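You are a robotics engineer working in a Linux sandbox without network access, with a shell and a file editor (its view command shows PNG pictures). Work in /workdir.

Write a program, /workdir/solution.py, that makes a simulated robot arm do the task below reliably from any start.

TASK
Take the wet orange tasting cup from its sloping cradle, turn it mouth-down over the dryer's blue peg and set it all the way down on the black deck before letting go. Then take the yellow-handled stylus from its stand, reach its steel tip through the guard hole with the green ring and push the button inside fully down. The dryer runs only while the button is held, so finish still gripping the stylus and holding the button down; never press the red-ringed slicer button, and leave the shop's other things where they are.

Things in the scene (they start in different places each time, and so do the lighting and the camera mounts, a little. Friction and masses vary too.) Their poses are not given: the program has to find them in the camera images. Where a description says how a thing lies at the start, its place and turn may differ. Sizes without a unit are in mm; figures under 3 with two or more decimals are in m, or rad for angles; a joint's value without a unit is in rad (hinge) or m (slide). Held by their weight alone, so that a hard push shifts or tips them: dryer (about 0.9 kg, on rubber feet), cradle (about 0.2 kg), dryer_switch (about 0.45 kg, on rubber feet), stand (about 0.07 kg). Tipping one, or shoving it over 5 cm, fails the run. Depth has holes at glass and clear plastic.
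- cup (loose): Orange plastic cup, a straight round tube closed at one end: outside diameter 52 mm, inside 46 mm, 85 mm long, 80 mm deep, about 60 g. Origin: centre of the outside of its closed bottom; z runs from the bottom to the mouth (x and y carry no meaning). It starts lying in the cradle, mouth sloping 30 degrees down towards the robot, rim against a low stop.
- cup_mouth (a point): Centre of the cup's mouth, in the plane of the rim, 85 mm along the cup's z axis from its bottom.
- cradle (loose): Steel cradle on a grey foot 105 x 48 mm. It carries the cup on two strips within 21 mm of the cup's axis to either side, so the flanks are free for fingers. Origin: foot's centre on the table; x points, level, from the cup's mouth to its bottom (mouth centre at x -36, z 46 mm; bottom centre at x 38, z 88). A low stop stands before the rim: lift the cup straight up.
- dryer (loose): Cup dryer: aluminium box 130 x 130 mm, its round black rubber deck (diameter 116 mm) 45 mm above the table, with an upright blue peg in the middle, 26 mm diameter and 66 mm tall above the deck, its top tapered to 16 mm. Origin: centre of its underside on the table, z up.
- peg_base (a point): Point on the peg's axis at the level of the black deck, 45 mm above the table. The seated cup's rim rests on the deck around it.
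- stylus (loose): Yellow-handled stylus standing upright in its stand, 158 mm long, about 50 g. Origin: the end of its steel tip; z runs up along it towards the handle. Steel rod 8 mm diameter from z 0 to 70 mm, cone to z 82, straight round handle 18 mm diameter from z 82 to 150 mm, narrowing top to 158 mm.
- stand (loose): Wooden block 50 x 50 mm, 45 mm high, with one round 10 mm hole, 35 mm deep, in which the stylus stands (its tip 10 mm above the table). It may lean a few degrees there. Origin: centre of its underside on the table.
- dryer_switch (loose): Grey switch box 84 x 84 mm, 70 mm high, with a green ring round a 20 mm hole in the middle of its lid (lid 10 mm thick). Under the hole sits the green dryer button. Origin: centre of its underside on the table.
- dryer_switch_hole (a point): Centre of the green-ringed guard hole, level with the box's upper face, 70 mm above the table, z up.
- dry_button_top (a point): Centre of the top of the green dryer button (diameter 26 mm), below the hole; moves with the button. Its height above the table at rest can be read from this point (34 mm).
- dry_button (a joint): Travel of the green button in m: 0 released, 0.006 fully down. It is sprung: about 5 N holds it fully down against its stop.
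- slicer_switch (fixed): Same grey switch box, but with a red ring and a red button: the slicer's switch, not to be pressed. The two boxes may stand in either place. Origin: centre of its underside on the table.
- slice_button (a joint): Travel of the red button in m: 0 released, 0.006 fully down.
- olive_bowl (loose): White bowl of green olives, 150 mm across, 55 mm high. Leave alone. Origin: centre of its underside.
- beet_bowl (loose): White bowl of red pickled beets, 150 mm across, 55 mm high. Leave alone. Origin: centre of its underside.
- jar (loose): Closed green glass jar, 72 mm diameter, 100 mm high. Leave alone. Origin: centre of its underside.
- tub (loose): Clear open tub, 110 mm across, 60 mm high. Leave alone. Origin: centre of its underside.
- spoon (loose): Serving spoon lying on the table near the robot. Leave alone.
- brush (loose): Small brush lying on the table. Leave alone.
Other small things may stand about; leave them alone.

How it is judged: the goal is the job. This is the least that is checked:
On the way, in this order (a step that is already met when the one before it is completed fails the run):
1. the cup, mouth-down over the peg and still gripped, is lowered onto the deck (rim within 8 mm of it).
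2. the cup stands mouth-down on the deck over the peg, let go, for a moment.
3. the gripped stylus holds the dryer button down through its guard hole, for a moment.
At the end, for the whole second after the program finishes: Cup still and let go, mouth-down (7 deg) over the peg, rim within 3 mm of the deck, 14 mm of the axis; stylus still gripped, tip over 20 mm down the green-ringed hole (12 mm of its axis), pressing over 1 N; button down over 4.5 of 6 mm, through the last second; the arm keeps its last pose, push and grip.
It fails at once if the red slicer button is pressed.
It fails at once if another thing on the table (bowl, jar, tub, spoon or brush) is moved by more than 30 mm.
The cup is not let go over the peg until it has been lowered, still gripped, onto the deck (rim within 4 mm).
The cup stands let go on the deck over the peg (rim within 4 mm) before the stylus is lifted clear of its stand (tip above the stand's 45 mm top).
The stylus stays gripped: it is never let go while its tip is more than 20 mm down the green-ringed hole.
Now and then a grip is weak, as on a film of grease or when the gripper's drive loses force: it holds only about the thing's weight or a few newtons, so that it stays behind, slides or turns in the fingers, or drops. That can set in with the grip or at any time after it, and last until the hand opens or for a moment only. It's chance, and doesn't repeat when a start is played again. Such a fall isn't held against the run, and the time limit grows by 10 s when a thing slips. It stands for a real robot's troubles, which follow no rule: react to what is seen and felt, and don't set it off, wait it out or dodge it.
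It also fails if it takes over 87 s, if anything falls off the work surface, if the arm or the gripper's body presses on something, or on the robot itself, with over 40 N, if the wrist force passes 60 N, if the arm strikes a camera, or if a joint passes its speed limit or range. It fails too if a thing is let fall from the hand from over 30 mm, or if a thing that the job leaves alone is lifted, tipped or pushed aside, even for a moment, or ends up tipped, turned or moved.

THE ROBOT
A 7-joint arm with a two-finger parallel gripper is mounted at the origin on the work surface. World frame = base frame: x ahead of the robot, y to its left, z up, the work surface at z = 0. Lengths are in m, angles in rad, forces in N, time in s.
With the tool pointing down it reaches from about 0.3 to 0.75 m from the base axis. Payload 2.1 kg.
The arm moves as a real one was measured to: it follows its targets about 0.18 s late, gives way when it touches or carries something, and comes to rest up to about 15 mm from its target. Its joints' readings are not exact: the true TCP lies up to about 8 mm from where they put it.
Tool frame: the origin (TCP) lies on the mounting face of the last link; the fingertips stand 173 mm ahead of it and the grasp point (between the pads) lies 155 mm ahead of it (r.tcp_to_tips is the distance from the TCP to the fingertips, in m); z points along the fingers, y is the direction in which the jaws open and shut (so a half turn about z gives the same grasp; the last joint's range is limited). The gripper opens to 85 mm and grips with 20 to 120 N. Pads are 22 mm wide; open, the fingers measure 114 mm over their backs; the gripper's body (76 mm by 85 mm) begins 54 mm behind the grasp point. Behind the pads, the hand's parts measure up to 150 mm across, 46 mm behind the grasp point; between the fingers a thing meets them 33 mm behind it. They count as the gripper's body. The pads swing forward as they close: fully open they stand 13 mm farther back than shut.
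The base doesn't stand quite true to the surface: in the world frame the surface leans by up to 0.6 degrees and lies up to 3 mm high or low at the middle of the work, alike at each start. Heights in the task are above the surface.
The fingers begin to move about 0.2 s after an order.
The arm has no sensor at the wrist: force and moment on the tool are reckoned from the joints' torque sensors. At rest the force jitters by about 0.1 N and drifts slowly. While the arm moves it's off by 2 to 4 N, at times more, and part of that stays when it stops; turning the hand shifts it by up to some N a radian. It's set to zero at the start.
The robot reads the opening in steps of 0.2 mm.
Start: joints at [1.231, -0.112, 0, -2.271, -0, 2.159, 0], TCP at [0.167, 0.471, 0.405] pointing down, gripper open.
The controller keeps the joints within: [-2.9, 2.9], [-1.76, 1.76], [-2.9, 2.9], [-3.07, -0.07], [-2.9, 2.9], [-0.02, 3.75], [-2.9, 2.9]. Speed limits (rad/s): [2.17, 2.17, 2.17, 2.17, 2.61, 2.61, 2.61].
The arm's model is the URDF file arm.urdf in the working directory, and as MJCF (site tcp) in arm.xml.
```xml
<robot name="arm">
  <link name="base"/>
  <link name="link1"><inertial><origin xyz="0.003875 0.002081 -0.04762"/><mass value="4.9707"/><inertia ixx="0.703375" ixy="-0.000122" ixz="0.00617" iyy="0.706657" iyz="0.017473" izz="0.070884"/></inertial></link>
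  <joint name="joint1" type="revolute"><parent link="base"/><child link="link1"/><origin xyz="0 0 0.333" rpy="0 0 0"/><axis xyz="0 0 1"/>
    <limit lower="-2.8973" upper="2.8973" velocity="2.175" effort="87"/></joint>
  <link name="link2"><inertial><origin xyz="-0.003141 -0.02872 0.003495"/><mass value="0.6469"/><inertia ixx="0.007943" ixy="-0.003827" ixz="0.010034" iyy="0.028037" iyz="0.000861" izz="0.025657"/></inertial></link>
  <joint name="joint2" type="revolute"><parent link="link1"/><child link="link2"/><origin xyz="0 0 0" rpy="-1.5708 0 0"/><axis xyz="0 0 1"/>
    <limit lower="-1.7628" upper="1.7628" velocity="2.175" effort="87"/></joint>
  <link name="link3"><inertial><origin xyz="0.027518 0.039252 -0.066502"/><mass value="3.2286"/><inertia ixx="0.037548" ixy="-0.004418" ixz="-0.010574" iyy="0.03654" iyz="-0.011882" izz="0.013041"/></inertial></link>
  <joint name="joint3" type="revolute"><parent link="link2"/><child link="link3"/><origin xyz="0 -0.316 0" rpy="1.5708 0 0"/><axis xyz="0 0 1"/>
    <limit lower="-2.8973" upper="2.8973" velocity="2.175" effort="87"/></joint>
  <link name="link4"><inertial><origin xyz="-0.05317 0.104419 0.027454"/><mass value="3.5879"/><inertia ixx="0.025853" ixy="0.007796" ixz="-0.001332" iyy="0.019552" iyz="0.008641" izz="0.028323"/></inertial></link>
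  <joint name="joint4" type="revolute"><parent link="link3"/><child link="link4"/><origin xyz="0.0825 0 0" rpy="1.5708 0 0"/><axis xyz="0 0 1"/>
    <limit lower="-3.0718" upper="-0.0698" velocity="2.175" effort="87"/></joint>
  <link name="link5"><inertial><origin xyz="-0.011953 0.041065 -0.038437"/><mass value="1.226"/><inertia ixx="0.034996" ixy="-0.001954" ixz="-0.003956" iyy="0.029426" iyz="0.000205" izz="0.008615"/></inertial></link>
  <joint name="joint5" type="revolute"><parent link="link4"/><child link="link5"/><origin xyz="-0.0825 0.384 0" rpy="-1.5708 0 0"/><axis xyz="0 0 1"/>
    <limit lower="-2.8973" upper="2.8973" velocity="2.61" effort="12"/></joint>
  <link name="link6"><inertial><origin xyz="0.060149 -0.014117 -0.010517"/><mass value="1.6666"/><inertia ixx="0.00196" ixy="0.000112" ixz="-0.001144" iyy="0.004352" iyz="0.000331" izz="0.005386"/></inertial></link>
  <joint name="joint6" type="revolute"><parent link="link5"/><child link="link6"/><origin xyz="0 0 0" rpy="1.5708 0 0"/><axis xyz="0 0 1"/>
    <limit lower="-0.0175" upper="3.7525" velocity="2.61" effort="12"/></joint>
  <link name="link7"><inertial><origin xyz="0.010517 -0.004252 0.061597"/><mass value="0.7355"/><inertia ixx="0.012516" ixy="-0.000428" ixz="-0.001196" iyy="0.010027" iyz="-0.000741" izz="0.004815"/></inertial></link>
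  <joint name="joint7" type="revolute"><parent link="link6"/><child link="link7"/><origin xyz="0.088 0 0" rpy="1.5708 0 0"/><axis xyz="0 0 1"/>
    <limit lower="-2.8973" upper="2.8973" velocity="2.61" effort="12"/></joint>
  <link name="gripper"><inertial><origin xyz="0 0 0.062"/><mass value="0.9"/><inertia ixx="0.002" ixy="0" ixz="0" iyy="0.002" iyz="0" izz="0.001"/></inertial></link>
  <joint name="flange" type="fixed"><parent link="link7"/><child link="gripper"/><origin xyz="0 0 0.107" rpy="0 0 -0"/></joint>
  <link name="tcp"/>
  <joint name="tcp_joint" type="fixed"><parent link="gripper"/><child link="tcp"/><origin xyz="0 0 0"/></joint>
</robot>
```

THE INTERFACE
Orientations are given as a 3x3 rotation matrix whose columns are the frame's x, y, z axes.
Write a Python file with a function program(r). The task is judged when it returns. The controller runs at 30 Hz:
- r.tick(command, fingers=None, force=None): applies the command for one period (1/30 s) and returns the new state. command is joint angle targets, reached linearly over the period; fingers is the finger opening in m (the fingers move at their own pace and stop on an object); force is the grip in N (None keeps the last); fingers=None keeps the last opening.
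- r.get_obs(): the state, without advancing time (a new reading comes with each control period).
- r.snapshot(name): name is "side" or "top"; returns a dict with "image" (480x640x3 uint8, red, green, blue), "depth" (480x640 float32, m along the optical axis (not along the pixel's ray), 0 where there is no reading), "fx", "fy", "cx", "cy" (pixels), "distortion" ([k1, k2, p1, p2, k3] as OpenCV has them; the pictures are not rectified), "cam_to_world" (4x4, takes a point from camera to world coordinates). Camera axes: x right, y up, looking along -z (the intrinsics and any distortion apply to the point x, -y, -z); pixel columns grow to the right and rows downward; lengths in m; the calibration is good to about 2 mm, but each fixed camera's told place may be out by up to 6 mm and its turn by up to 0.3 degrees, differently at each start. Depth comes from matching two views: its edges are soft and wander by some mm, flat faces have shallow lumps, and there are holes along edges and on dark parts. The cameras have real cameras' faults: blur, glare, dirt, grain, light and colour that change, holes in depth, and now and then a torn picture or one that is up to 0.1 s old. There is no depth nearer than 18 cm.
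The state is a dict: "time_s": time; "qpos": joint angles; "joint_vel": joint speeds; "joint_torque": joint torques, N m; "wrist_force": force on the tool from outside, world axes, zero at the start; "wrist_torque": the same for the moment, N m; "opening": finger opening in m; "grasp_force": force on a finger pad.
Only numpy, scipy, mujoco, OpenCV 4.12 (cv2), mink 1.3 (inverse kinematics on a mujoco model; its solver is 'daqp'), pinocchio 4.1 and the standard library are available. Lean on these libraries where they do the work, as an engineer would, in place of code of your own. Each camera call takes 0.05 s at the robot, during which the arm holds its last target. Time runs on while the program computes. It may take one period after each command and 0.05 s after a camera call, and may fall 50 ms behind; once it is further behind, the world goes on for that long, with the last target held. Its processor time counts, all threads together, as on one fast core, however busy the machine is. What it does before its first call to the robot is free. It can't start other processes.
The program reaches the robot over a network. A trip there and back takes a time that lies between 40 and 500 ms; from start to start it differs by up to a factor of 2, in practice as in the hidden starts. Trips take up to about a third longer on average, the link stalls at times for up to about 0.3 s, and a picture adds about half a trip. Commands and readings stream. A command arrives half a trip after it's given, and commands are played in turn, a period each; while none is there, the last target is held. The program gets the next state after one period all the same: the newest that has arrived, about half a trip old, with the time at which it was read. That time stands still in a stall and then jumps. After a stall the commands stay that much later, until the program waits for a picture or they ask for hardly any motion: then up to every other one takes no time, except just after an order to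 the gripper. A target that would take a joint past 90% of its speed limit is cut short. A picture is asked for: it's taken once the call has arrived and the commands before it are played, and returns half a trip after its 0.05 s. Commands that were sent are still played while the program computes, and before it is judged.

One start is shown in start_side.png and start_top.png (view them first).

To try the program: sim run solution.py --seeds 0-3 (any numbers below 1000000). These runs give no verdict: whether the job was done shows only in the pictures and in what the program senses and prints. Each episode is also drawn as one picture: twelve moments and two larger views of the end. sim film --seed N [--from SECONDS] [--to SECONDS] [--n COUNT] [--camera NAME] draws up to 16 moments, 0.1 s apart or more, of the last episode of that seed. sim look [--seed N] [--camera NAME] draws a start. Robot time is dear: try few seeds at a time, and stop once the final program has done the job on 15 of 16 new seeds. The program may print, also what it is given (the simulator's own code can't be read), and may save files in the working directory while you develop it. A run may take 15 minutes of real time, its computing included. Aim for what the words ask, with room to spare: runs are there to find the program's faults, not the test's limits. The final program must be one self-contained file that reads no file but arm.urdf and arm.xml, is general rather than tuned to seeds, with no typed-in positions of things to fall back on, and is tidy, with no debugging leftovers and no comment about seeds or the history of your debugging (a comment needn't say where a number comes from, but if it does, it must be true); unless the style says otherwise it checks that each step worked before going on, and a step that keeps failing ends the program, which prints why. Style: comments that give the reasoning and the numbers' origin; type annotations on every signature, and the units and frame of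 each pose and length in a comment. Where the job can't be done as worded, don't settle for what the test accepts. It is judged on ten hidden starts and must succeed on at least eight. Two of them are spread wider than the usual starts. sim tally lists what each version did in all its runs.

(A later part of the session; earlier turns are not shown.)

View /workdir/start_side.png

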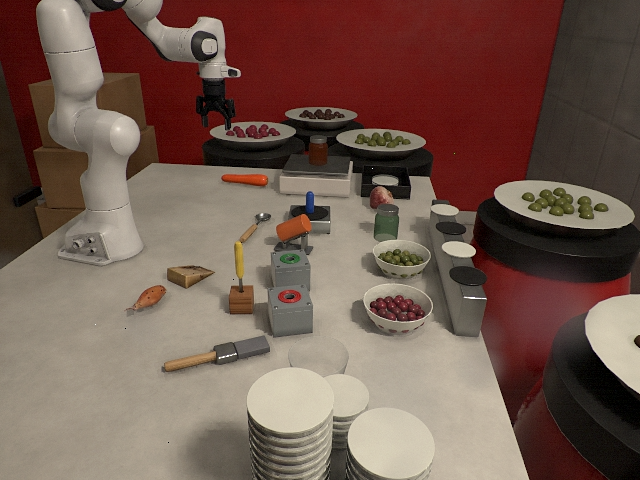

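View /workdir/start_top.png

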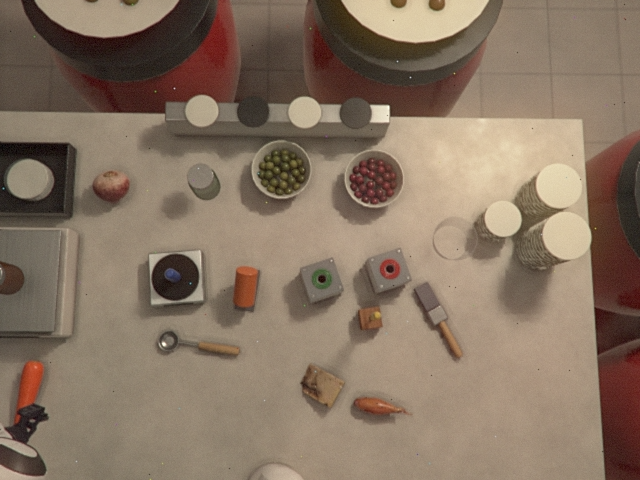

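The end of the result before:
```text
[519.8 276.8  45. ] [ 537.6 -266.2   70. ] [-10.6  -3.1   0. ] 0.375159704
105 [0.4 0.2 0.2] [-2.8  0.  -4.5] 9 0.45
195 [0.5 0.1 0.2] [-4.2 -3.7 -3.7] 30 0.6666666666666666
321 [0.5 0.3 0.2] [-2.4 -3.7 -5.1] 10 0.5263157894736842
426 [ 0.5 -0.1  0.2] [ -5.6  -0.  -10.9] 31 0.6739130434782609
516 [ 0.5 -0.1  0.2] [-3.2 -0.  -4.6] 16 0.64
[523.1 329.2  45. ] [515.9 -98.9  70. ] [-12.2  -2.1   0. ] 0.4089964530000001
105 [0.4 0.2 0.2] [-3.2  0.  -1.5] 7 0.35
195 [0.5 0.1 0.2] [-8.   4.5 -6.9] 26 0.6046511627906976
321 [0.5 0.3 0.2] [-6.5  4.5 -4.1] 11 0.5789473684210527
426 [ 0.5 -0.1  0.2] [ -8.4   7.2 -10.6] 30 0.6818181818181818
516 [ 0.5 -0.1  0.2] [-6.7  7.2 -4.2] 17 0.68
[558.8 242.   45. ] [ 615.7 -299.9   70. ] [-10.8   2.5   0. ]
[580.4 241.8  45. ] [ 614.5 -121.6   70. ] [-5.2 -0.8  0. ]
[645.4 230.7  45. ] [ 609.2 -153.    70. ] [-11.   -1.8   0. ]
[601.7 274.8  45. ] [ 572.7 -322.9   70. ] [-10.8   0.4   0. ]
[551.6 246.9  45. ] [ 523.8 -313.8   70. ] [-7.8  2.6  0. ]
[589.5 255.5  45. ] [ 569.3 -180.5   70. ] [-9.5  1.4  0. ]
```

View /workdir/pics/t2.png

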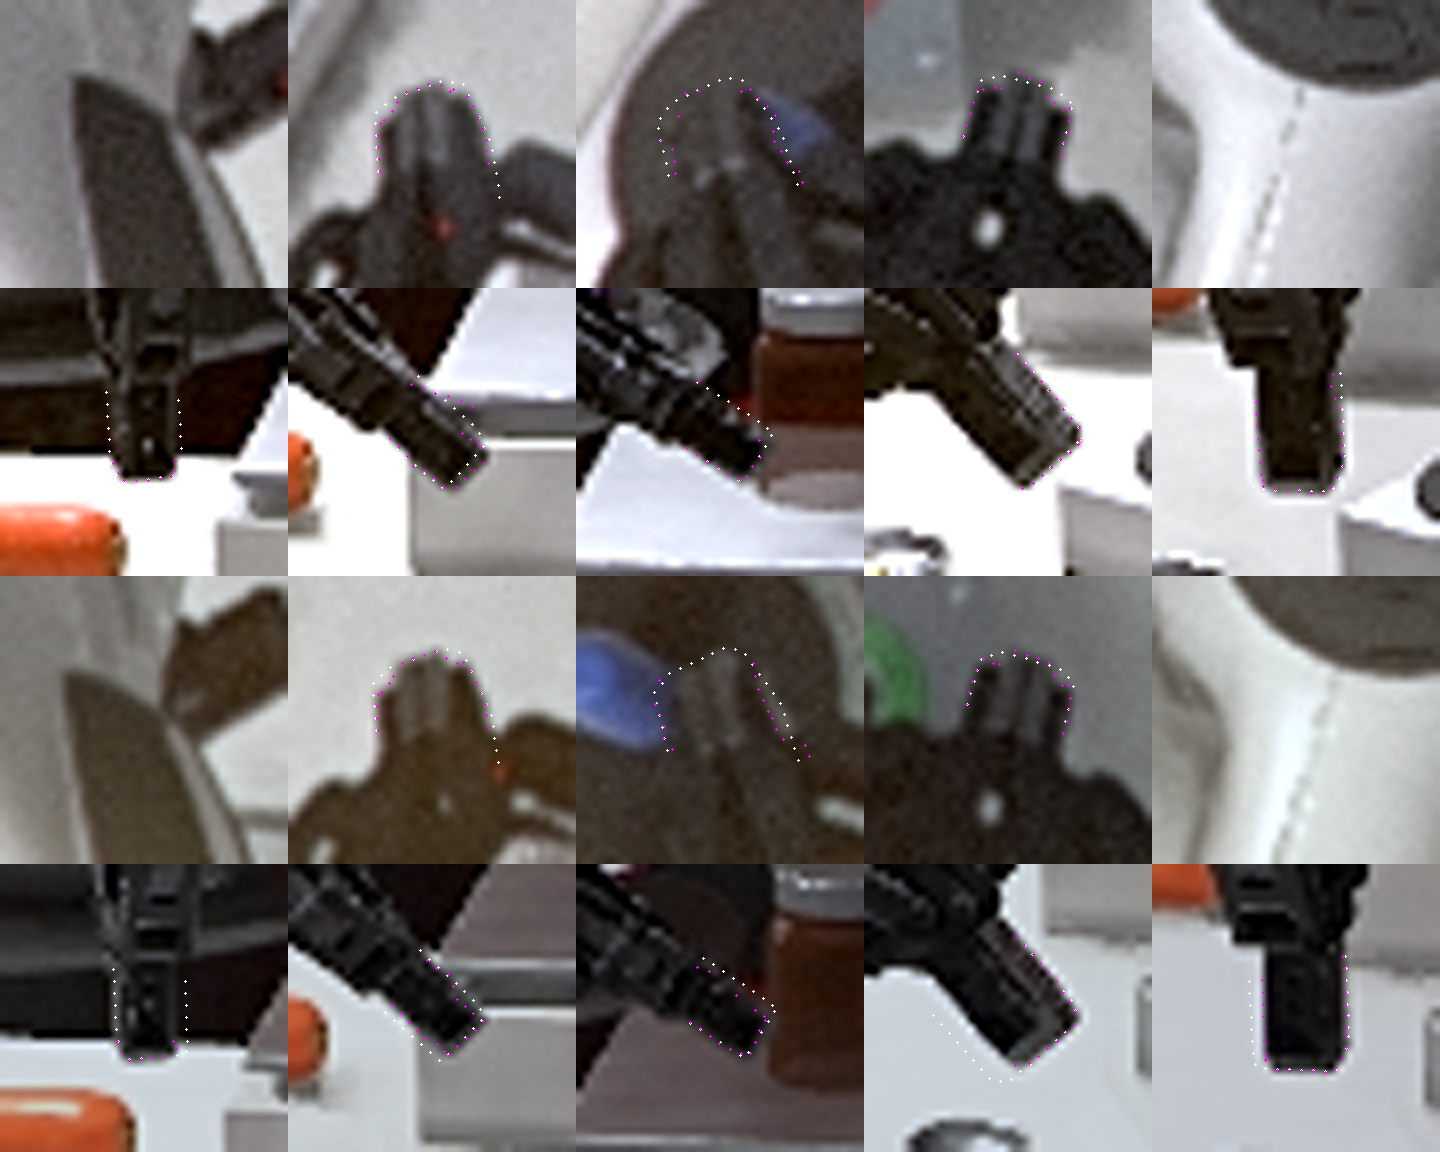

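```bash
cd /workdir; cat > dev/ex2.py <<'E'
import numpy as np, pickle, os, mujoco, mink
from scipy.spatial.transform import Rotation as Rot, Slerp
exec(open('/workdir/dev/ex1.py').read().split('def program')[0])
d=mujoco.MjData(M)
KQ=np.array([40,30,50,25,35,25,10.]); DQ=np.array([5.9,7.2,6.5,5.8,3.5,2.3,1.4]); FR=np.array([.63,.83,.64,.9,.99,.53,.52]); OFF=np.array([-.06,0,.2,-.12,.12,.04,-.14])
def ff(q,v,a,z):
    d.qpos[:]=q; mujoco.mj_forward(M,d); J=np.zeros((6,7)); mujoco.mj_jacSite(M,d,J[:3],J[3:],0); Ma=np.zeros(7); mujoco.mj_mulM(M,d,Ma,a)
    K=np.diag(KQ)+J.T@np.diag([238]*3+[15]*3)@J
    return q+np.linalg.solve(K,FR*z+OFF+DQ*v+J.T@(np.array([14]*3+[2]*3)*(J@v))+.6*Ma)
def ori3(yaw,tilt,roll): return Rot.from_euler('ZYX',[yaw,-tilt,roll],degrees=True).as_matrix()@np.diag([1,-1,-1.])
def program(r):
    q=r.get_obs()['qpos'].copy(); log=[]; snaps=[]
    first={n:[r.snapshot(n) for i in range(3)] for n in('top','side')}
    def go(p,R,T,hold=.5):
        nonlocal q
        p0,R0=fk(q); S=Slerp([0,1],Rot.from_matrix([R0,R])); n=int(T*30); Q=[q]
        for i in range(1,n+1):
            s=i/n; s=s**3*(10-15*s+6*s*s); Q.append(ik(p0+(np.array(p)-p0)*s,S(s).as_matrix(),Q[-1]))
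            if i>1:
                v=(Q[-1]-Q[-3])*15; a=(Q[-1]-2*Q[-2]+Q[-3])*900; s=(i-1)/n; z=np.clip(v*T/(30*s*s*(1-s)**2)/.002,-1,1)
                c=ff(Q[-2],v,a,z); log.append((c,r.tick(c,0.),Q[-2]))
        q=Q[-1]
        for i in range(int(hold*30)):
            c=ff(q,np.zeros(7),np.zeros(7),z*(i<5)); log.append((c,r.tick(c,0.),q))
    def snap():
        t,s=r.snapshot('top'),r.snapshot('side'); o=r.get_obs(); snaps.append((len(log),o,t,s))
        print(np.round((fk(o['qpos'])[0]-fk(q)[0])*1e3,1),np.round((o['qpos']-q)*1e3,1),np.round(o['wrist_force'],1))
    go([.36,.2,.2],ori3(20,0,0),2.)
    for p,o in [([.37,.1,.1],(0,0,0)),([.37,.1,.1],(10,30,0)),([.39,.1,.1],(10,40,0)),([.37,.1,.1],(0,0,-30)),([.37,.1,.1],(0,-15,-25)),([.37,.1,.1],(0,-15,0)),([.37,.1,.1],(-40,35,0)),([.37,.1,.1],(0,0,0)),
                ([.37,.05,.23],(0,0,0)),([.42,-.25,.23],(0,0,0)),([.42,-.28,.14],(0,0,0)),([.42,-.28,.14],(-20,40,0)),([.42,-.28,.14],(0,0,0)),([.42,-.28,.14],(0,0,30)),([.42,-.28,.2],(0,0,0)),
                ([.58,-.25,.17],(0,0,0)),([.58,-.25,.17],(-20,40,0)),([.58,-.25,.17],(0,0,30)),([.58,-.25,.17],(0,0,0)),([.6,-.08,.17],(0,0,0)),([.6,-.08,.17],(0,40,0)),([.6,-.08,.17],(0,0,-35))]:
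        go(p,ori3(*o),1.5); snap()
    p=np.array([.6,-.08,.17]); go(p,ori3(0,0,0),1.5)
    for dd in ([3,0,0],[0,3,0],[-2,-2,0],[0,0,30],[0,0,-30],[1,-1,1]):
        p=p+np.array(dd)/1e3; go(p,ori3(0,0,0),.5 if max(np.abs(dd))<9 else 1.); snap()
    pickle.dump((first,log,snaps),open(f'/workdir/data/ex2_{snaps[0][2]["cam_to_world"][0,3]:.5f}.pkl','wb'))
E
time sim run dev/ex2.py --seeds 5,7 ; ls data
```

```text
seed 5: stopped at 7.70 s: the arm or the gripper's body pressed on something with over 40 N (7.7 s)
  peaks (forces smoothed over 0.04 s; joint_speed as a share of its limit): {'wrist_N': 10.31, 'joint_speed': 0.82}
  printed:
    [ 0.3 -0.8 -1.3] [-0.7  5.5 -1.6  2.1 -1.   0.7 -0.4] [ 5.6 -1.5  0.9]
seed 7: stopped at 8.32 s: the arm or the gripper's body pressed on something with over 40 N (8.32 s)
  peaks (forces smoothed over 0.04 s; joint_speed as a share of its limit): {'wrist_N': 10.32, 'joint_speed': 0.82}
  printed:
    [ 0.3 -0.8 -1.3] [-0.7  5.5 -1.6  2.1 -1.   0.7 -0.4] [-0.1 -2.4  0.7]
seed 5 drawn, picture: /workdir/pics/film_12_5.png
seed 7 drawn, picture: /workdir/pics/film_12_7.png
2 run
ex1_0.33709.pkl
ex1_0.33774.pkl
s0.pkl
s1.pkl
s2.pkl
s3.pkl
s4.pkl
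s5.pkl
s6.pkl
s7.pkl

real	0m20.732s
user	0m0.030s
sys	0m0.015s
```

View /workdir/pics/film_12_5.png

```bash
cd /workdir; cat > dev/t3.py <<'E'
exec(open('dev/ex2.py').read().split('def program')[0])
np.set_printoptions(precision=2,suppress=True)
for p,o in [([.37,.1,.1],(0,0,0)),([.37,.1,.1],(10,20,0)),([.37,.1,.1],(10,30,0)),([.45,.15,.2],(20,45,0)),([.5,.25,.2],(27,60,0)),([.52,.25,.108],(27,45,0)),([.48,.2,.108],(22,45,0))]:
    q=np.array([.3,0,0,-2.3,0,2.3,.3])
    for i in range(20): q=ik(np.array(p),ori3(*o),q)
    d.qpos[:]=q; mujoco.mj_forward(M,d); w=d.body('link5').xpos; print(p,o,q,np.hypot(*w[:2]).round(3),w[2].round(3))
E
python dev/t3.py
```

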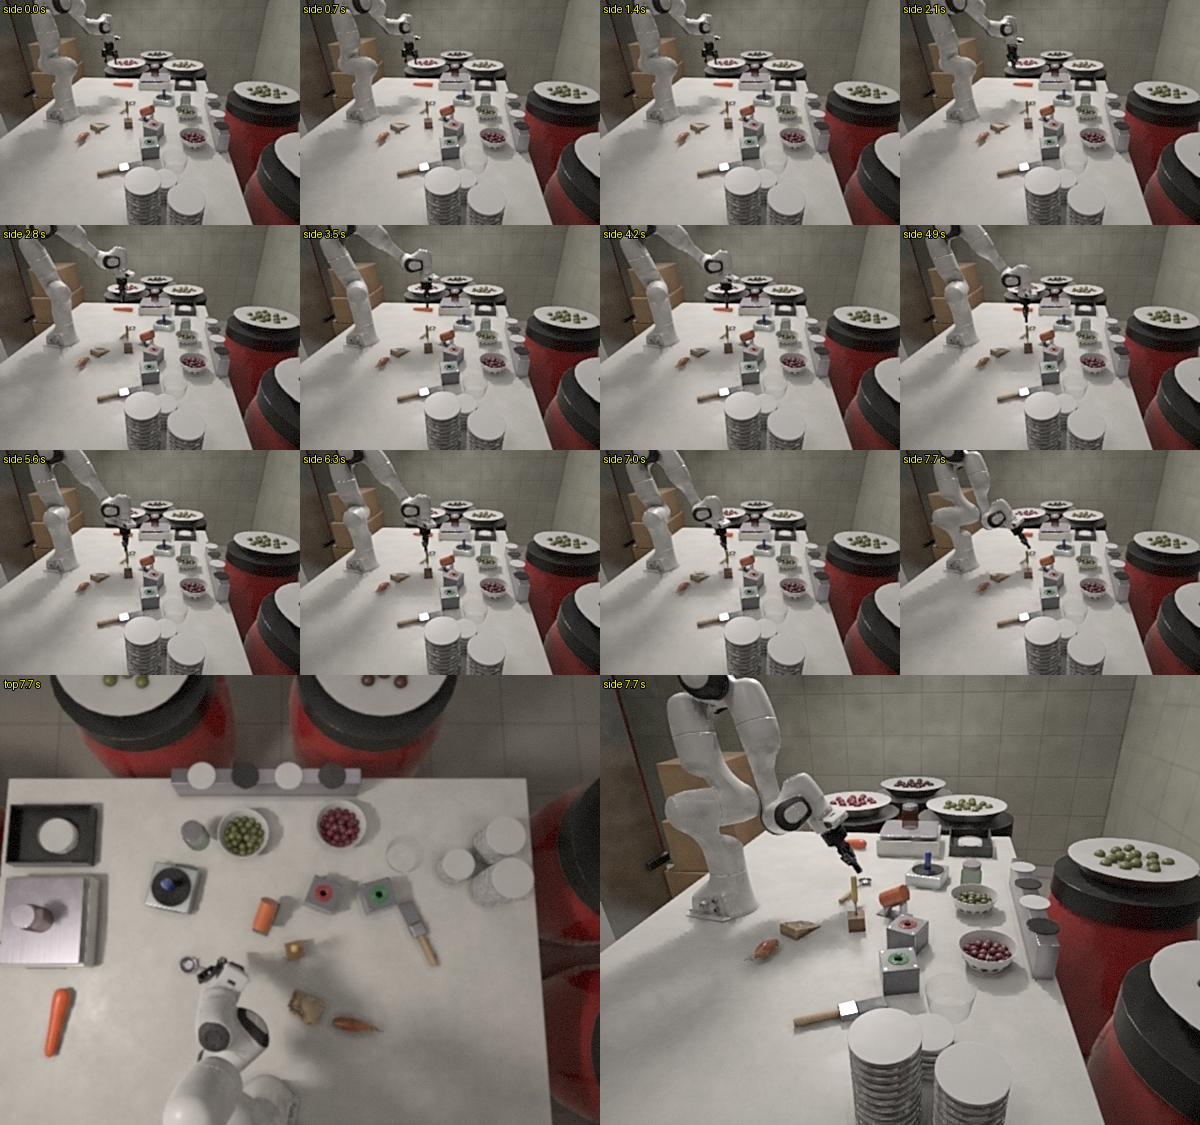

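```text
Traceback (most recent call last):
  File "/workdir/dev/t3.py", line 1, in <module>
    exec(open('dev/ex2.py').read().split('def program')[0])
    ~~~~^^^^^^^^^^^^^^^^^^^^^^^^^^^^^^^^^^^^^^^^^^^^^^^^^^^
  File "<string>", line 3
    exec(open('/workdir/dev/ex1.py').read().split('
                                                  ^
SyntaxError: unterminated string literal (detected at line 3)
```

```bash
cd /workdir; python - <<'E'
s=open('dev/ex2.py').read()
a=s.index("    for p,o in [("); b=s.index("        go(p,ori3(*o),1.5); snap()")
s=s[:a]+"    for p,o in POSES:\n"+s[b:]
s=s.replace("def program(r):","""POSES=[([.39,.12,.11],(0,0,0)),([.39,.12,.11],(0,0,-30)),([.39,.12,.11],(0,-15,-25)),([.39,.12,.11],(0,-15,0)),([.46,.16,.14],(10,35,0)),([.46,.16,.14],(-40,35,0)),([.46,.16,.14],(0,0,0)),
                ([.46,.1,.23],(0,0,0)),([.42,-.28,.23],(0,0,0)),([.42,-.28,.14],(0,0,0)),([.42,-.28,.14],(-20,38,0)),([.42,-.28,.14],(0,0,0)),([.42,-.28,.14],(0,0,30)),([.45,-.28,.2],(0,0,0)),
                ([.58,-.25,.17],(0,0,0)),([.58,-.25,.17],(-20,40,0)),([.58,-.25,.17],(0,0,30)),([.58,-.25,.17],(0,0,0)),([.6,-.08,.17],(0,0,0)),([.6,-.08,.17],(0,35,0)),([.6,-.08,.17],(0,0,-35))]
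def program(r):""")
open('dev/ex2.py','w').write(s)
E
cat > dev/t3.py <<'E'
import sys; sys.path.insert(0,'dev')
from ex2 import *
np.set_printoptions(precision=2,suppress=True)
for p,o in [([.37,.1,.1],(10,20,0)),([.37,.1,.1],(10,30,0)),([.45,.15,.2],(20,45,0)),([.5,.25,.2],(27,60,0)),([.52,.25,.108],(27,45,0)),([.48,.2,.108],(22,45,0))]+POSES:
    q=np.array([.3,0,0,-2.3,0,2.3,.3])
    for i in range(20): q=ik(np.array(p),ori3(*o),q)
    d.qpos[:]=q; mujoco.mj_forward(M,d); w=d.body('link5').xpos; print(p,o,q,np.hypot(*w[:2]).round(3),w[2].round(3))
E
python dev/t3.py
```

```text
[0.37, 0.1, 0.1] (10, 20, 0) [ 0.08 -0.2   0.11 -3.03 -0.34  3.19  0.36] 0.215 0.318
[0.37, 0.1, 0.1] (10, 30, 0) [-1.12 -0.33  1.24 -3.07 -0.72  3.62  0.76] 0.198 0.295
[0.45, 0.15, 0.2] (20, 45, 0) [ 0.26 -0.18  0.   -2.99 -0.13  3.59  0.06] 0.228 0.323
[0.5, 0.25, 0.2] (27, 60, 0) [-1.83 -0.03  2.28 -2.77 -0.05  3.75  0.04] 0.299 0.316
[0.52, 0.25, 0.108] (27, 45, 0) [ 0.34  0.36  0.1  -2.62 -0.    3.75 -0.05] 0.332 0.236
[0.48, 0.2, 0.108] (22, 45, 0) [ 0.49  0.22 -0.09 -2.79  0.    3.75  0.03] 0.283 0.255
[0.39, 0.12, 0.11] (0, 0, 0) [ 0.3  -0.11 -0.   -2.7  -0.    2.59  0.3 ] 0.32 0.372
[0.39, 0.12, 0.11] (0, 0, -30) [ 0.51  0.06  0.01 -2.48 -0.56  2.19  0.93] 0.387 0.372
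[0.39, 0.12, 0.11] (0, -15, -25) [ 0.44  0.15  0.   -2.33 -0.32  2.04  0.6 ] 0.429 0.378
[0.39, 0.12, 0.11] (0, -15, 0) [ 0.27  0.04 -0.   -2.47  0.09  2.25  0.2 ] 0.388 0.385
[0.46, 0.16, 0.14] (10, 35, 0) [ 0.53  0.02  0.04 -2.81  0.71  3.48 -0.36] 0.285 0.307
[0.46, 0.16, 0.14] (-40, 35, 0) [ 0.42 -0.    0.08 -2.54 -1.07  2.49  2.09] 0.368 0.38
[0.46, 0.16, 0.14] (0, 0, 0) [ 0.33  0.03  0.   -2.43 -0.    2.45  0.33] 0.399 0.402
[0.46, 0.1, 0.23] (0, 0, 0) [ 0.22 -0.17 -0.   -2.39 -0.    2.22  0.21] 0.383 0.492
[0.42, -0.28, 0.23] (0, 0, 0) [-0.56 -0.07 -0.03 -2.28 -0.    2.21 -0.59] 0.417 0.492
[0.42, -0.28, 0.14] (0, 0, 0) [-0.56  0.07 -0.03 -2.37  0.    2.44 -0.59] 0.417 0.402
[0.42, -0.28, 0.14] (-20, 38, 0) [-0.83  0.1  -0.03 -2.75 -0.82  3.57  0.36] 0.304 0.296
[0.42, -0.28, 0.14] (0, 0, 0) [-0.56  0.07 -0.03 -2.37  0.    2.44 -0.59] 0.417 0.402
[0.42, -0.28, 0.14] (0, 0, 30) [-0.72  0.31 -0.04 -2.03  0.41  1.93 -0.98] 0.508 0.403
[0.45, -0.28, 0.2] (0, 0, 0) [-0.53  0.04 -0.02 -2.23  0.    2.27 -0.56] 0.442 0.462
[0.58, -0.25, 0.17] (0, 0, 0) [-0.39  0.36 -0.02 -1.86  0.01  2.22 -0.41] 0.544 0.432
[0.58, -0.25, 0.17] (-20, 40, 0) [-0.44  0.24 -0.1  -2.41 -0.6   3.39  0.46] 0.409 0.32
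[0.58, -0.25, 0.17] (0, 0, 30) [-0.55  0.57 -0.03 -1.54  0.46  1.78 -0.75] 0.612 0.427
[0.58, -0.25, 0.17] (0, 0, 0) [-0.39  0.36 -0.02 -1.86  0.01  2.22 -0.41] 0.544 0.432
[0.6, -0.08, 0.17] (0, 0, 0) [-0.12  0.29 -0.01 -1.97  0.    2.26 -0.14] 0.517 0.432
[0.6, -0.08, 0.17] (0, 35, 0) [-0.06  0.16  0.06 -2.37  1.13  3.15 -1.13] 0.419 0.363
[0.6, -0.08, 0.17] (0, 0, -35) [ 0.07  0.34 -0.01 -1.96 -0.73  2.11  0.51] 0.525 0.409
```

```bash
cd /workdir; cat > dev/d_arm.py <<'E'
# --------------------------------------------------------------------------------------- arm

RATE = 30.0  # Hz
GRASP_POINT = 0.155  # m from the TCP along the fingers
OPEN = 0.085  # m

# The arm behaves like a spring and damper in each joint and another pair at the TCP, with dry
# friction in the joints; the friction is what leaves it up to 15 mm short. This model matches
# logged moves to about 0.1 N m, and commands are led by just enough to cancel it.
JOINT_SPRING = np.array([40.0, 30.0, 50.0, 25.0, 35.0, 25.0, 10.0])  # N m / rad
JOINT_DAMPER = np.array([5.9, 7.2, 6.5, 5.8, 3.5, 2.3, 1.4])  # N m s / rad
TCP_SPRING = np.array([238.0] * 3 + [15.0] * 3)  # N / m, N m / rad
TCP_DAMPER = np.array([14.0] * 3 + [2.0] * 3)  # N s / m, N m s / rad
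FRICTION = np.array([0.63, 0.83, 0.64, 0.90, 0.99, 0.53, 0.52])  # N m
FRICTION_SKEW = np.array([-0.06, 0.0, 0.20, -0.12, 0.12, 0.04, -0.14])  # N m, more one way than the other
INERTIA_SHARE = 0.6


class Kinematics:
    """The arm's geometry. Poses here are the HAND's, in the robot's base frame."""

    def __init__(self) -> None:
        self.model = mujoco.MjModel.from_xml_path("arm.xml")
        self.state = mink.Configuration(self.model)
        self.reach = mink.FrameTask("tcp", "site", position_cost=1.0, orientation_cost=0.5, lm_damping=1.0)
        # The spare freedom is spent on staying near the seed, the upper arm's roll above all.
        self.stay = mink.PostureTask(self.model, cost=np.array([1, 1, 3, 1, 1, 1, 1]) * 2e-3)
        self.limits = [mink.ConfigurationLimit(self.model)]

    def hand(self, q: Array) -> Array:
        """The hand's pose at joint angles q (rad)."""
        self.state.update(q)
        return self.state.get_transform_frame_to_world("tcp", "site").as_matrix() @ pose_of(GRASP_POINT * UP)

    def solve(self, hand: Array, seed: Array, rounds: int = 30) -> Array | None:
        """Joint angles (rad) near the seed that give a hand pose; None if there are none."""
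        self.state.update(seed)
        self.reach.set_target(mink.SE3.from_matrix(hand @ pose_of(-GRASP_POINT * UP)))
        for _ in range(rounds):
            if np.abs(self.reach.compute_error(self.state)).max() < 1e-4:
                return self.state.q
            self.stay.set_target_from_configuration(self.state)
            step = mink.solve_ik(self.state, [self.reach, self.stay], 1.0, "daqp", limits=self.limits)
            self.state.integrate_inplace(step, 1.0)
        return None

    def posture(self, hand: Array) -> Array | None:
        """Joint angles (rad) for a hand pose, with the elbow up and the wrist unflipped."""
        wrist = apply(hand, -0.26 * UP)  # 0.107 + 0.155 m behind the grasp point
        bearing = np.arctan2(wrist[1], wrist[0])
        jaws = np.arctan2(hand[0, 1], -hand[1, 1])  # the hand's turn about the vertical
        last = np.clip((bearing - jaws + np.pi) % (2 * np.pi) - np.pi, -2.8, 2.8)
        return self.solve(hand, np.array([bearing, 0.2, 0.0, -2.2, 0.0, 2.4, last]))

    def jacobian(self, q: Array) -> Array:
        """The TCP's Jacobian (6x7, base axes) at joint angles q (rad)."""
        self.state.update(q)
        jacobian = np.zeros((6, 7))
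        mujoco.mj_jacSite(self.model, self.state.data, jacobian[:3], jacobian[3:], self.model.site("tcp").id)
        return jacobian

    def lead(self, q: Array, speed: Array, acceleration: Array, sliding: Array, wrench: Array) -> Array:
        """The command (rad) under which the joints follow q (rad) and the TCP exerts a wrench
        (N, N m; base axes). `sliding` is each joint's way of travel, from -1 to 1."""
        jacobian = self.jacobian(q)
        inertial = np.zeros(7)
        mujoco.mj_crb(self.model, self.state.data)
        mujoco.mj_mulM(self.model, self.state.data, inertial, acceleration)
        torque = (FRICTION * sliding + FRICTION_SKEW + JOINT_DAMPER * speed + INERTIA_SHARE * inertial
                  + jacobian.T @ (TCP_DAMPER * (jacobian @ speed) + wrench))
        stiffness = np.diag(JOINT_SPRING) + jacobian.T @ (TCP_SPRING[:, None] * jacobian)
        return q + np.linalg.solve(stiffness, torque)

    def path(self, start: Array, end: Array) -> CubicSpline:
        """Joint angles (rad) over 0..1 that carry the grasp point along a straight line. The hand
        turns as it would if the joints were blended evenly, which keeps clear of wrist flips."""
        a, b = self.hand(start)[:3, 3], self.hand(end)[:3, 3]
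        shares = np.linspace(0, 1, 3 + int(8 * np.abs(end - start).max()))
        knots = []
        for share in shares:
            blend = start + share * (end - start)
            q = self.solve(pose_of(a + share * (b - a), self.hand(blend)[:3, :3]), blend)
            if q is None:
                raise StepFailed("the arm has no straight path to its next pose")
            knots.append(q)
        return CubicSpline(shares, knots)


E
sed -i 's/^from scipy.optimize import least_squares/from scipy.interpolate import CubicSpline\nfrom scipy.optimize import least_squares/' dev/a_base.py
cat > dev/e_ex3.py <<'E'
import pickle,time
def ori3(yaw,tilt,roll=0): return Rotation.from_euler('ZYX',[yaw,-tilt,roll],degrees=True).as_matrix()@np.diag([1,-1,-1.])
POSES=[([.4,.16,.2],(0,0)),([.39,.12,.11],(0,0)),([.39,.12,.11],(-70,35)),([.39,.12,.11],(0,-15)),([.46,.16,.14],(-40,35)),([.46,.16,.14],(0,0)),([.46,.16,.14],(-90,25)),
                ([.46,.1,.24],(0,0)),([.42,-.28,.24],(0,0)),([.42,-.28,.14],(0,0)),([.42,-.28,.14],(40,38)),([.42,-.28,.14],(0,0)),([.42,-.28,.14],(80,35)),([.45,-.28,.2],(0,0)),
                ([.58,-.25,.17],(0,0)),([.58,-.25,.17],(25,38)),([.58,-.25,.17],(80,35)),([.58,-.25,.17],(0,0)),([.6,-.08,.17],(0,0)),([.6,-.08,.17],(0,25)),([.6,-.08,.17],(-45,38))]
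def program(r):
    K=Kinematics(); Z=np.zeros(7)
    q=r.get_obs()['qpos'].copy(); log=[]; snaps=[]
    first={n:[r.snapshot(n) for i in range(3)] for n in('top','side')}
    def go(q1,T=0,hold=.5):
        nonlocal q
        sp=K.path(q,q1); T=max(T,.5+np.abs(q1-q).max()*1.1,np.linalg.norm((K.hand(q)-K.hand(q1))[:3,3])/.25+.4); n=int(T*30)
        for i in range(1,n+1):
            t=i/n; s=t**3*(10-15*t+6*t*t); sd=30*t*t*(1-t)**2/T; sdd=60*t*(1-t)*(1-2*t)/T**2
            z=np.clip(sp(s,1)/.002,-1,1); c=K.lead(sp(s),sp(s,1)*sd,sp(s,1)*sdd+sp(s,2)*sd*sd,z,np.zeros(6)); log.append((c,r.tick(c,0.),sp(s)))
        q=q1
        for i in range(int(hold*30)):
            c=K.lead(q,Z,Z,z*(i<5),np.zeros(6)); log.append((c,r.tick(c,0.),q))
    def snap():
        t,s=r.snapshot('top'),r.snapshot('side'); o=r.get_obs(); snaps.append((len(log),o,t,s))
        print(np.round((K.hand(o['qpos'])-K.hand(q))[:3,3]*1e3,1),np.round((o['qpos']-q)*1e3,1),np.round(o['wrist_force'],1))
    for p,o in POSES:
        go(K.posture(pose_of(p,ori3(*o)))); snap()
    p=np.array([.6,-.08,.17]); go(K.posture(pose_of(p,ori3(0,0))))
    for dd in ([3,0,0],[0,3,0],[-2,-2,0],[0,0,30],[0,0,-30],[1,-1,1]):
        p=p+np.array(dd)/1e3; go(K.solve(pose_of(p,ori3(0,0)),q)); snap()
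    pickle.dump((first,log,snaps),open(f'/workdir/data/ex3_{snaps[0][2]["cam_to_world"][0,3]:.5f}.pkl','wb'))
E
cat dev/a_base.py dev/d_arm.py dev/e_ex3.py > dev/ex3.py
cat > dev/t3.py <<'E'
import sys; sys.path.insert(0,'dev')
from ex3 import *
np.set_printoptions(precision=2,suppress=True)
K=Kinematics(); q0=np.array([1.231,-.112,0,-2.271,0,2.159,0])
for p,o in POSES:
    t=time.process_time(); q=K.posture(pose_of(p,ori3(*o))); t1=time.process_time(); sp=K.path(q0,q); t2=time.process_time(); q0=q
    W=[]
    for s in np.linspace(0,1,20): K.hand(sp(s)); W.append(np.hypot(*K.state.data.body('link5').xpos[:2]))
    print(p,o,q,round(min(W),3),np.abs(sp(np.linspace(0,1,30),1)).max().round(2),round(t1-t,3),round(t2-t1,3))
print(K.lead(q,q*0,q*0+1,q*0,np.zeros(6))-K.lead(q,q*0,q*0,q*0,np.zeros(6)),mujoco.__version__)
E
python dev/t3.py
```

```text
[0.4, 0.16, 0.2] (0, 0) [ 0.38 -0.25 -0.   -2.55 -0.    2.31  0.38] 0.328 0.89 0.001 0.002
[0.39, 0.12, 0.11] (0, 0) [ 0.3  -0.11 -0.   -2.7  -0.    2.59  0.3 ] 0.32 0.3 0.0 0.001
[0.39, 0.12, 0.11] (-70, 35) [ 0.76  0.02 -0.2  -2.58 -0.81  2.26  2.42] 0.32 2.32 0.001 0.004
[0.39, 0.12, 0.11] (0, -15) [ 0.24  0.04  0.02 -2.47  0.09  2.25  0.2 ] 0.357 2.29 0.0 0.004
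[0.46, 0.16, 0.14] (-40, 35) [ 0.71 -0.   -0.22 -2.54 -1.07  2.49  2.09] 0.368 2.08 0.001 0.003
[0.46, 0.16, 0.14] (0, 0) [ 0.33  0.03 -0.   -2.43 -0.    2.45  0.33] 0.368 1.81 0.0 0.003
[0.46, 0.16, 0.14] (-90, 25) [ 0.6   0.16 -0.11 -2.24 -0.44  2.14  2.35] 0.399 2.08 0.0 0.003
[0.46, 0.1, 0.24] (0, 0) [ 0.21 -0.19 -0.   -2.38 -0.    2.19  0.21] 0.383 2.15 0.0 0.003
[0.42, -0.28, 0.24] (0, 0) [-0.59 -0.09 -0.   -2.27 -0.    2.18 -0.59] 0.359 0.85 0.0 0.002
[0.42, -0.28, 0.14] (0, 0) [-0.59  0.07 -0.   -2.37 -0.    2.44 -0.59] 0.417 0.26 0.0 0.001
[0.42, -0.28, 0.14] (40, 38) [-1.04  0.12  0.23 -2.38  0.92  2.3  -2.22] 0.415 1.78 0.001 0.003
[0.42, -0.28, 0.14] (0, 0) [-0.59  0.07 -0.   -2.37 -0.    2.44 -0.59] 0.415 1.78 0.0 0.003
[0.42, -0.28, 0.14] (80, 35) [-0.92  0.31  0.13 -2.05  0.48  1.94 -2.46] 0.417 1.98 0.0 0.003
[0.45, -0.28, 0.2] (0, 0) [-0.56  0.04 -0.   -2.23 -0.    2.27 -0.56] 0.442 2.0 0.0 0.003
[0.58, -0.25, 0.17] (0, 0) [-0.41  0.36 -0.   -1.86 -0.    2.22 -0.41] 0.442 0.44 0.0 0.001
[0.58, -0.25, 0.17] (25, 38) [-0.81  0.25  0.31 -2.17  1.    2.6  -1.79] 0.473 1.56 0.001 0.003
[0.58, -0.25, 0.17] (80, 35) [-0.72  0.55  0.14 -1.61  0.5   1.85 -2.2 ] 0.473 0.82 0.001 0.002
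[0.58, -0.25, 0.17] (0, 0) [-0.41  0.36 -0.   -1.86 -0.    2.22 -0.41] 0.544 1.88 0.0 0.003
[0.6, -0.08, 0.17] (0, 0) [-0.13  0.29 -0.   -1.97 -0.    2.26 -0.13] 0.517 0.28 0.0 0.001
[0.6, -0.08, 0.17] (0, 25) [-0.19  0.14  0.07 -2.38  0.22  2.94 -0.33] 0.417 0.72 0.0 0.001
[0.6, -0.08, 0.17] (-45, 38) [ 0.24  0.16 -0.33 -2.31 -1.19  2.75  1.77] 0.417 2.36 0.001 0.003
[ 0.01  0.01  0.01  0.01  0.   -0.    0.01] 3.10.0
```

```bash
cd /workdir; time sim run dev/ex3.py --seeds 5,7 ; ls data
```

```text
seed 5: stopped at 76.53 s: the program stopped with an error, or used up its computing time (76.53 s)
  peaks (forces smoothed over 0.04 s; joint_speed as a share of its limit): {'wrist_N': 1.44, 'joint_speed': 0.54}
  printed:
    Traceback (most recent call last):
      File "/workdir/dev/ex3.py", line 200, in program
        pickle.dump((first,log,snaps),open(f'/workdir/data/ex3_{snaps[0][2]["cam_to_world"][0,3]:.5f}.pkl','wb'))
        ~~~~~~~~~~~^^^^^^^^^^^^^^^^^^^^^^^^^^^^^^^^^^^^^^^^^^^^^^^^^^^^^^^^^^^^^^^^^^^^^^^^^^^^^^^^^^^^^^^^^^^^^^
    OSError: [Errno 27] File too large
    [ 1.4 -0.9 -0.5] [-2.6  2.2 -0.5  0.1 -0.8  4.7 -1.7] [ 3.3 -2.5 -0.6]
    [ 1.  -1.4 -2.6] [-3.3 10.5 -0.5  3.9 -0.8  2.8 -1.4] [ 5.  -0.7  1.5]
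    [-0.8 -1.4 -0.1] [-4.9 -0.8  3.1 -0.9  3.6 -2.6 -3.3] [ 3.7 -1.1  0.9]
    [ 1.3 -0.3 -0.4] [ 0.5  3.5 -1.4  3.2 -1.2  0.7  0.6] [ 5.  -2.5 -0.7]
    [-0.  -0.7 -1.8] [-4.8  4.9  3.1  1.4  3.4  1.2 -2.6] [ 1.6 -1.5 -0.2]
    [ 0.4 -0.8  0.3] [ 0.   0.1 -1.7  1.3 -0.7 -1.9 -0.4] [ 4.8 -2.1  1.6]
    [-0.9 -0.6  0.8] [-4.7 -4.5  3.5 -3.2  2.4 -0.4 -2.6] [ 3.8 -3.3  0.2]
    [ 0.9 -0.4 -0.6] [ 0.2  4.6 -1.2  4.  -1.  -1.6  0. ] [ 4.5 -0.3  0. ]
    [0.3 0.7 0.6] [ 0.6 -1.8  0.4 -0.9  1.   0.3  0.4] [ 2.9 -3.   1.5]
    [ 0.7  0.3 -2. ] [0.6 5.6 0.4 1.7 1.  2.2 0.4] [ 3.7 -3.   0.3]
    [-0.8  2.2  0.6] [ 2.1 -4.6 -0.9 -3.8 -3.  -3.6  0.9] [-0.9 -3.2  0.2]
    [0.7 1.2 0. ] [-1.9  0.1  4.4  0.4  0.5 -0.8  1.3] [ 4.6 -1.8  0.1]
    [-0.7  1.5  1.6] [ 3.6 -9.1 -1.3 -7.9 -1.1  2.8  0.6] [ 0.9 -5.1  1.9]
    [0.7 1.1 0.2] [-2.5  0.1  4.6  0.8  0.6 -1.3  0.8] [ 4.1 -2.6 -0.2]
    [ 1.6  1.7 -0.7] [1.3 3.2 2.1 2.8 0.6 0.5 1.2] [ 4.8 -1.6  0.8]
    [-0.8  1.4 -0.8] [ 2.8 -1.5 -1.2 -3.2 -3.1  0.7  1.1] [-3.1 -5.1  1.1]
    [-0.7  0.6  0.1] [-0.3 -3.1  1.5 -4.  -3.   1.7 -0. ] [-1.7 -5.4  0.6]
    [0.7 1.3 0.6] [-1.1 -0.4  3.4  1.1 -0.  -1.6  1.1] [ 3.9 -2.1  0.2]
    [0.7 2.  0.3] [ 1.5  1.   1.9  2.4 -0.  -1.6  1.7] [ 4.7 -1.   1.2]
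    [-1.1  1.3 -0.5] [ 0.3 -1.7  1.2 -1.8 -0.9 -3.5  0.5] [ 0.4 -0.4  1.9]
    [-2.3  0.2 -1.4] [-2.4 -1.8  5.  -4.2  3.9 -6.6 -2.1] [ 1.6 -1.3  1.7]
    [-1.1 -0.1  1.4] [ 1.1 -5.8 -1.5 -5.   0.1  0.5 -0.4] [ 4.2 -1.3 -0.6]
    [-0.6  0.8  1.4] [ 3.4 -4.8 -2.2 -3.4  0.4  0.   0.2] [ 4.6 -2.1 -1.6]
    [ 0.1 -0.7  0.5] [ 0.7 -0.1 -1.7  1.4  0.2 -1.5 -0.2] [ 4.1 -2.  -1.4]
    [-0.7 -0.5  2.2] [ 0.7 -5.4 -1.7 -2.1  0.1 -1.8 -0.2] [ 4.4 -2.3  0.2]
    [-0.1 -0.6 -0.6] [ 0.7  1.1 -1.7  0.   0.2  0.6 -0.2] [ 4.7 -1.3 -0.1]
    [0.  0.2 0.2] [ 2.  -0.6 -1.6 -0.5  0.1  0.6  1.3] [ 4.7 -0.4 -0.8]
seed 7: stopped at 80.98 s: the program stopped with an error, or used up its computing time (80.98 s)
  peaks (forces smoothed over 0.04 s; joint_speed as a share of its limit): {'wrist_N': 1.74, 'joint_speed': 0.54}
  printed:
    Traceback (most recent call last):
      File "/workdir/dev/ex3.py", line 200, in program
        pickle.dump((first,log,snaps),open(f'/workdir/data/ex3_{snaps[0][2]["cam_to_world"][0,3]:.5f}.pkl','wb'))
        ~~~~~~~~~~~^^^^^^^^^^^^^^^^^^^^^^^^^^^^^^^^^^^^^^^^^^^^^^^^^^^^^^^^^^^^^^^^^^^^^^^^^^^^^^^^^^^^^^^^^^^^^^
    OSError: [Errno 27] File too large
    [ 1.4 -0.9 -0.5] [-2.6  2.2 -0.5  0.1 -0.8  4.7 -1.7] [-2.  -3.6 -1.6]
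    [ 1.  -1.3 -2.6] [-3.3 10.5 -0.5  4.  -0.8  2.8 -1.4] [ 0.2 -2.7  0.7]
    [-0.8 -1.3 -0.1] [-4.9 -0.8  3.1 -0.9  3.6 -2.6 -3.3] [-5.1 -1.5  0.6]
    [ 1.3 -0.4 -0.4] [ 0.5  3.6 -1.6  3.3 -1.4  0.7  1. ] [ 0.4 -3.7  0.6]
    [-0.1 -0.7 -1.8] [-4.9  4.8  3.1  1.3  3.4  1.2 -2.6] [-3.5 -4.2  0.2]
    [ 0.4 -0.8  0.2] [ 0.   0.2 -1.7  1.2 -0.7 -1.8 -0.4] [-0.3 -3.3  0.9]
    [-0.9 -0.6  0.8] [-4.7 -4.5  3.5 -3.2  2.4 -0.4 -2.6] [-5.  -2.4 -0.5]
    [ 0.9 -0.4 -0.6] [ 0.1  4.9 -1.1  4.  -1.  -1.5 -0.2] [-0.2 -2.9  0.9]
    [0.3 0.7 0.6] [ 0.6 -1.8  0.4 -0.9  1.   0.3  0.4] [-0.9 -3.3  0.6]
    [ 0.7  0.3 -2. ] [0.6 5.7 0.4 1.7 1.  2.2 0.4] [ 0.4 -3.5  0.5]
    [-0.8  2.2  0.6] [ 2.3 -4.7 -0.9 -3.9 -3.  -3.4  1.1] [-1.8 -3.   1.1]
    [0.7 1.1 0.1] [-2.1  0.   4.5  0.3  0.5 -0.8  1. ] [-1.  -3.   1.5]
    [-0.4  1.6  1.9] [ 3.1 -9.4 -0.2 -7.3 -1.3  2.6 -0.4] [-2.1 -0.8 -0.3]
    [0.7 1.1 0.2] [-2.5  0.1  4.6  0.8  0.6 -1.3  0.8] [-0.6 -3.2 -0.2]
    [ 1.6  1.8 -0.7] [1.3 3.1 2.1 2.7 0.6 0.6 1.2] [ 0.4 -3.6  0.4]
    [-0.8  1.4 -0.8] [ 2.8 -1.5 -1.2 -3.2 -3.1  0.7  1.1] [-2.6 -3.9  1.2]
    [-0.5 -0.4  0.2] [ 0.6  0.3 -0.1  2.3 -5.6 -2.5 -2.9] [-0.9 -1.3 -1.7]
    [0.7 1.3 0.6] [-1.2 -0.4  3.4  1.1 -0.  -1.6  1.1] [-1.  -3.7 -0.1]
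    [ 0.3 -0.1  0.2] [-1.9  0.8  1.7  1.8 -0.  -1.2 -0.9] [-1.1 -3.8 -1.6]
    [-0.9  1.3 -0.7] [ 0.7 -0.7  0.9 -1.3 -0.8 -2.9  0.6] [-1.3 -3.8  2. ]
    [-2.3  0.2 -1.4] [-2.4 -1.8  5.  -4.2  3.9 -6.6 -2.1] [-4.9 -3.4  0.3]
    [-1.1 -0.1  1.4] [ 1.1 -5.8 -1.5 -5.   0.1  0.5 -0.4] [-0.3 -2.6 -0.4]
    [-0.6  0.8  1.4] [ 3.4 -4.8 -2.3 -3.4  0.4  0.   0.2] [-0.7 -2.3 -0.7]
    [ 0.1 -0.6  0.5] [ 0.7 -0.1 -1.7  1.4  0.2 -1.5 -0.2] [-0.  -2.3 -0.4]
    [-0.7 -0.5  2.1] [ 0.7 -5.2 -1.7 -2.1  0.1 -1.7 -0.1] [ 0.2 -3.5 -0.9]
    [-0.1 -0.6 -0.6] [ 0.7  1.1 -1.7  0.   0.2  0.5 -0.2] [-1.  -4.   0.6]
    [0.  0.2 0.2] [ 2.  -0.6 -1.6 -0.5  0.1  0.6  1.3] [ 0.1 -3.5  0.3]
seed 5 drawn, picture: /workdir/pics/film_14_5.png
seed 7 drawn, picture: /workdir/pics/film_14_7.png
2 run
ex1_0.33709.pkl
ex1_0.33774.pkl
ex3_0.32196.pkl
ex3_0.34094.pkl
s0.pkl
s1.pkl
s2.pkl
s3.pkl
s4.pkl
s5.pkl
s6.pkl
s7.pkl

real	1m52.402s
user	0m0.027s
sys	0m0.011s
```

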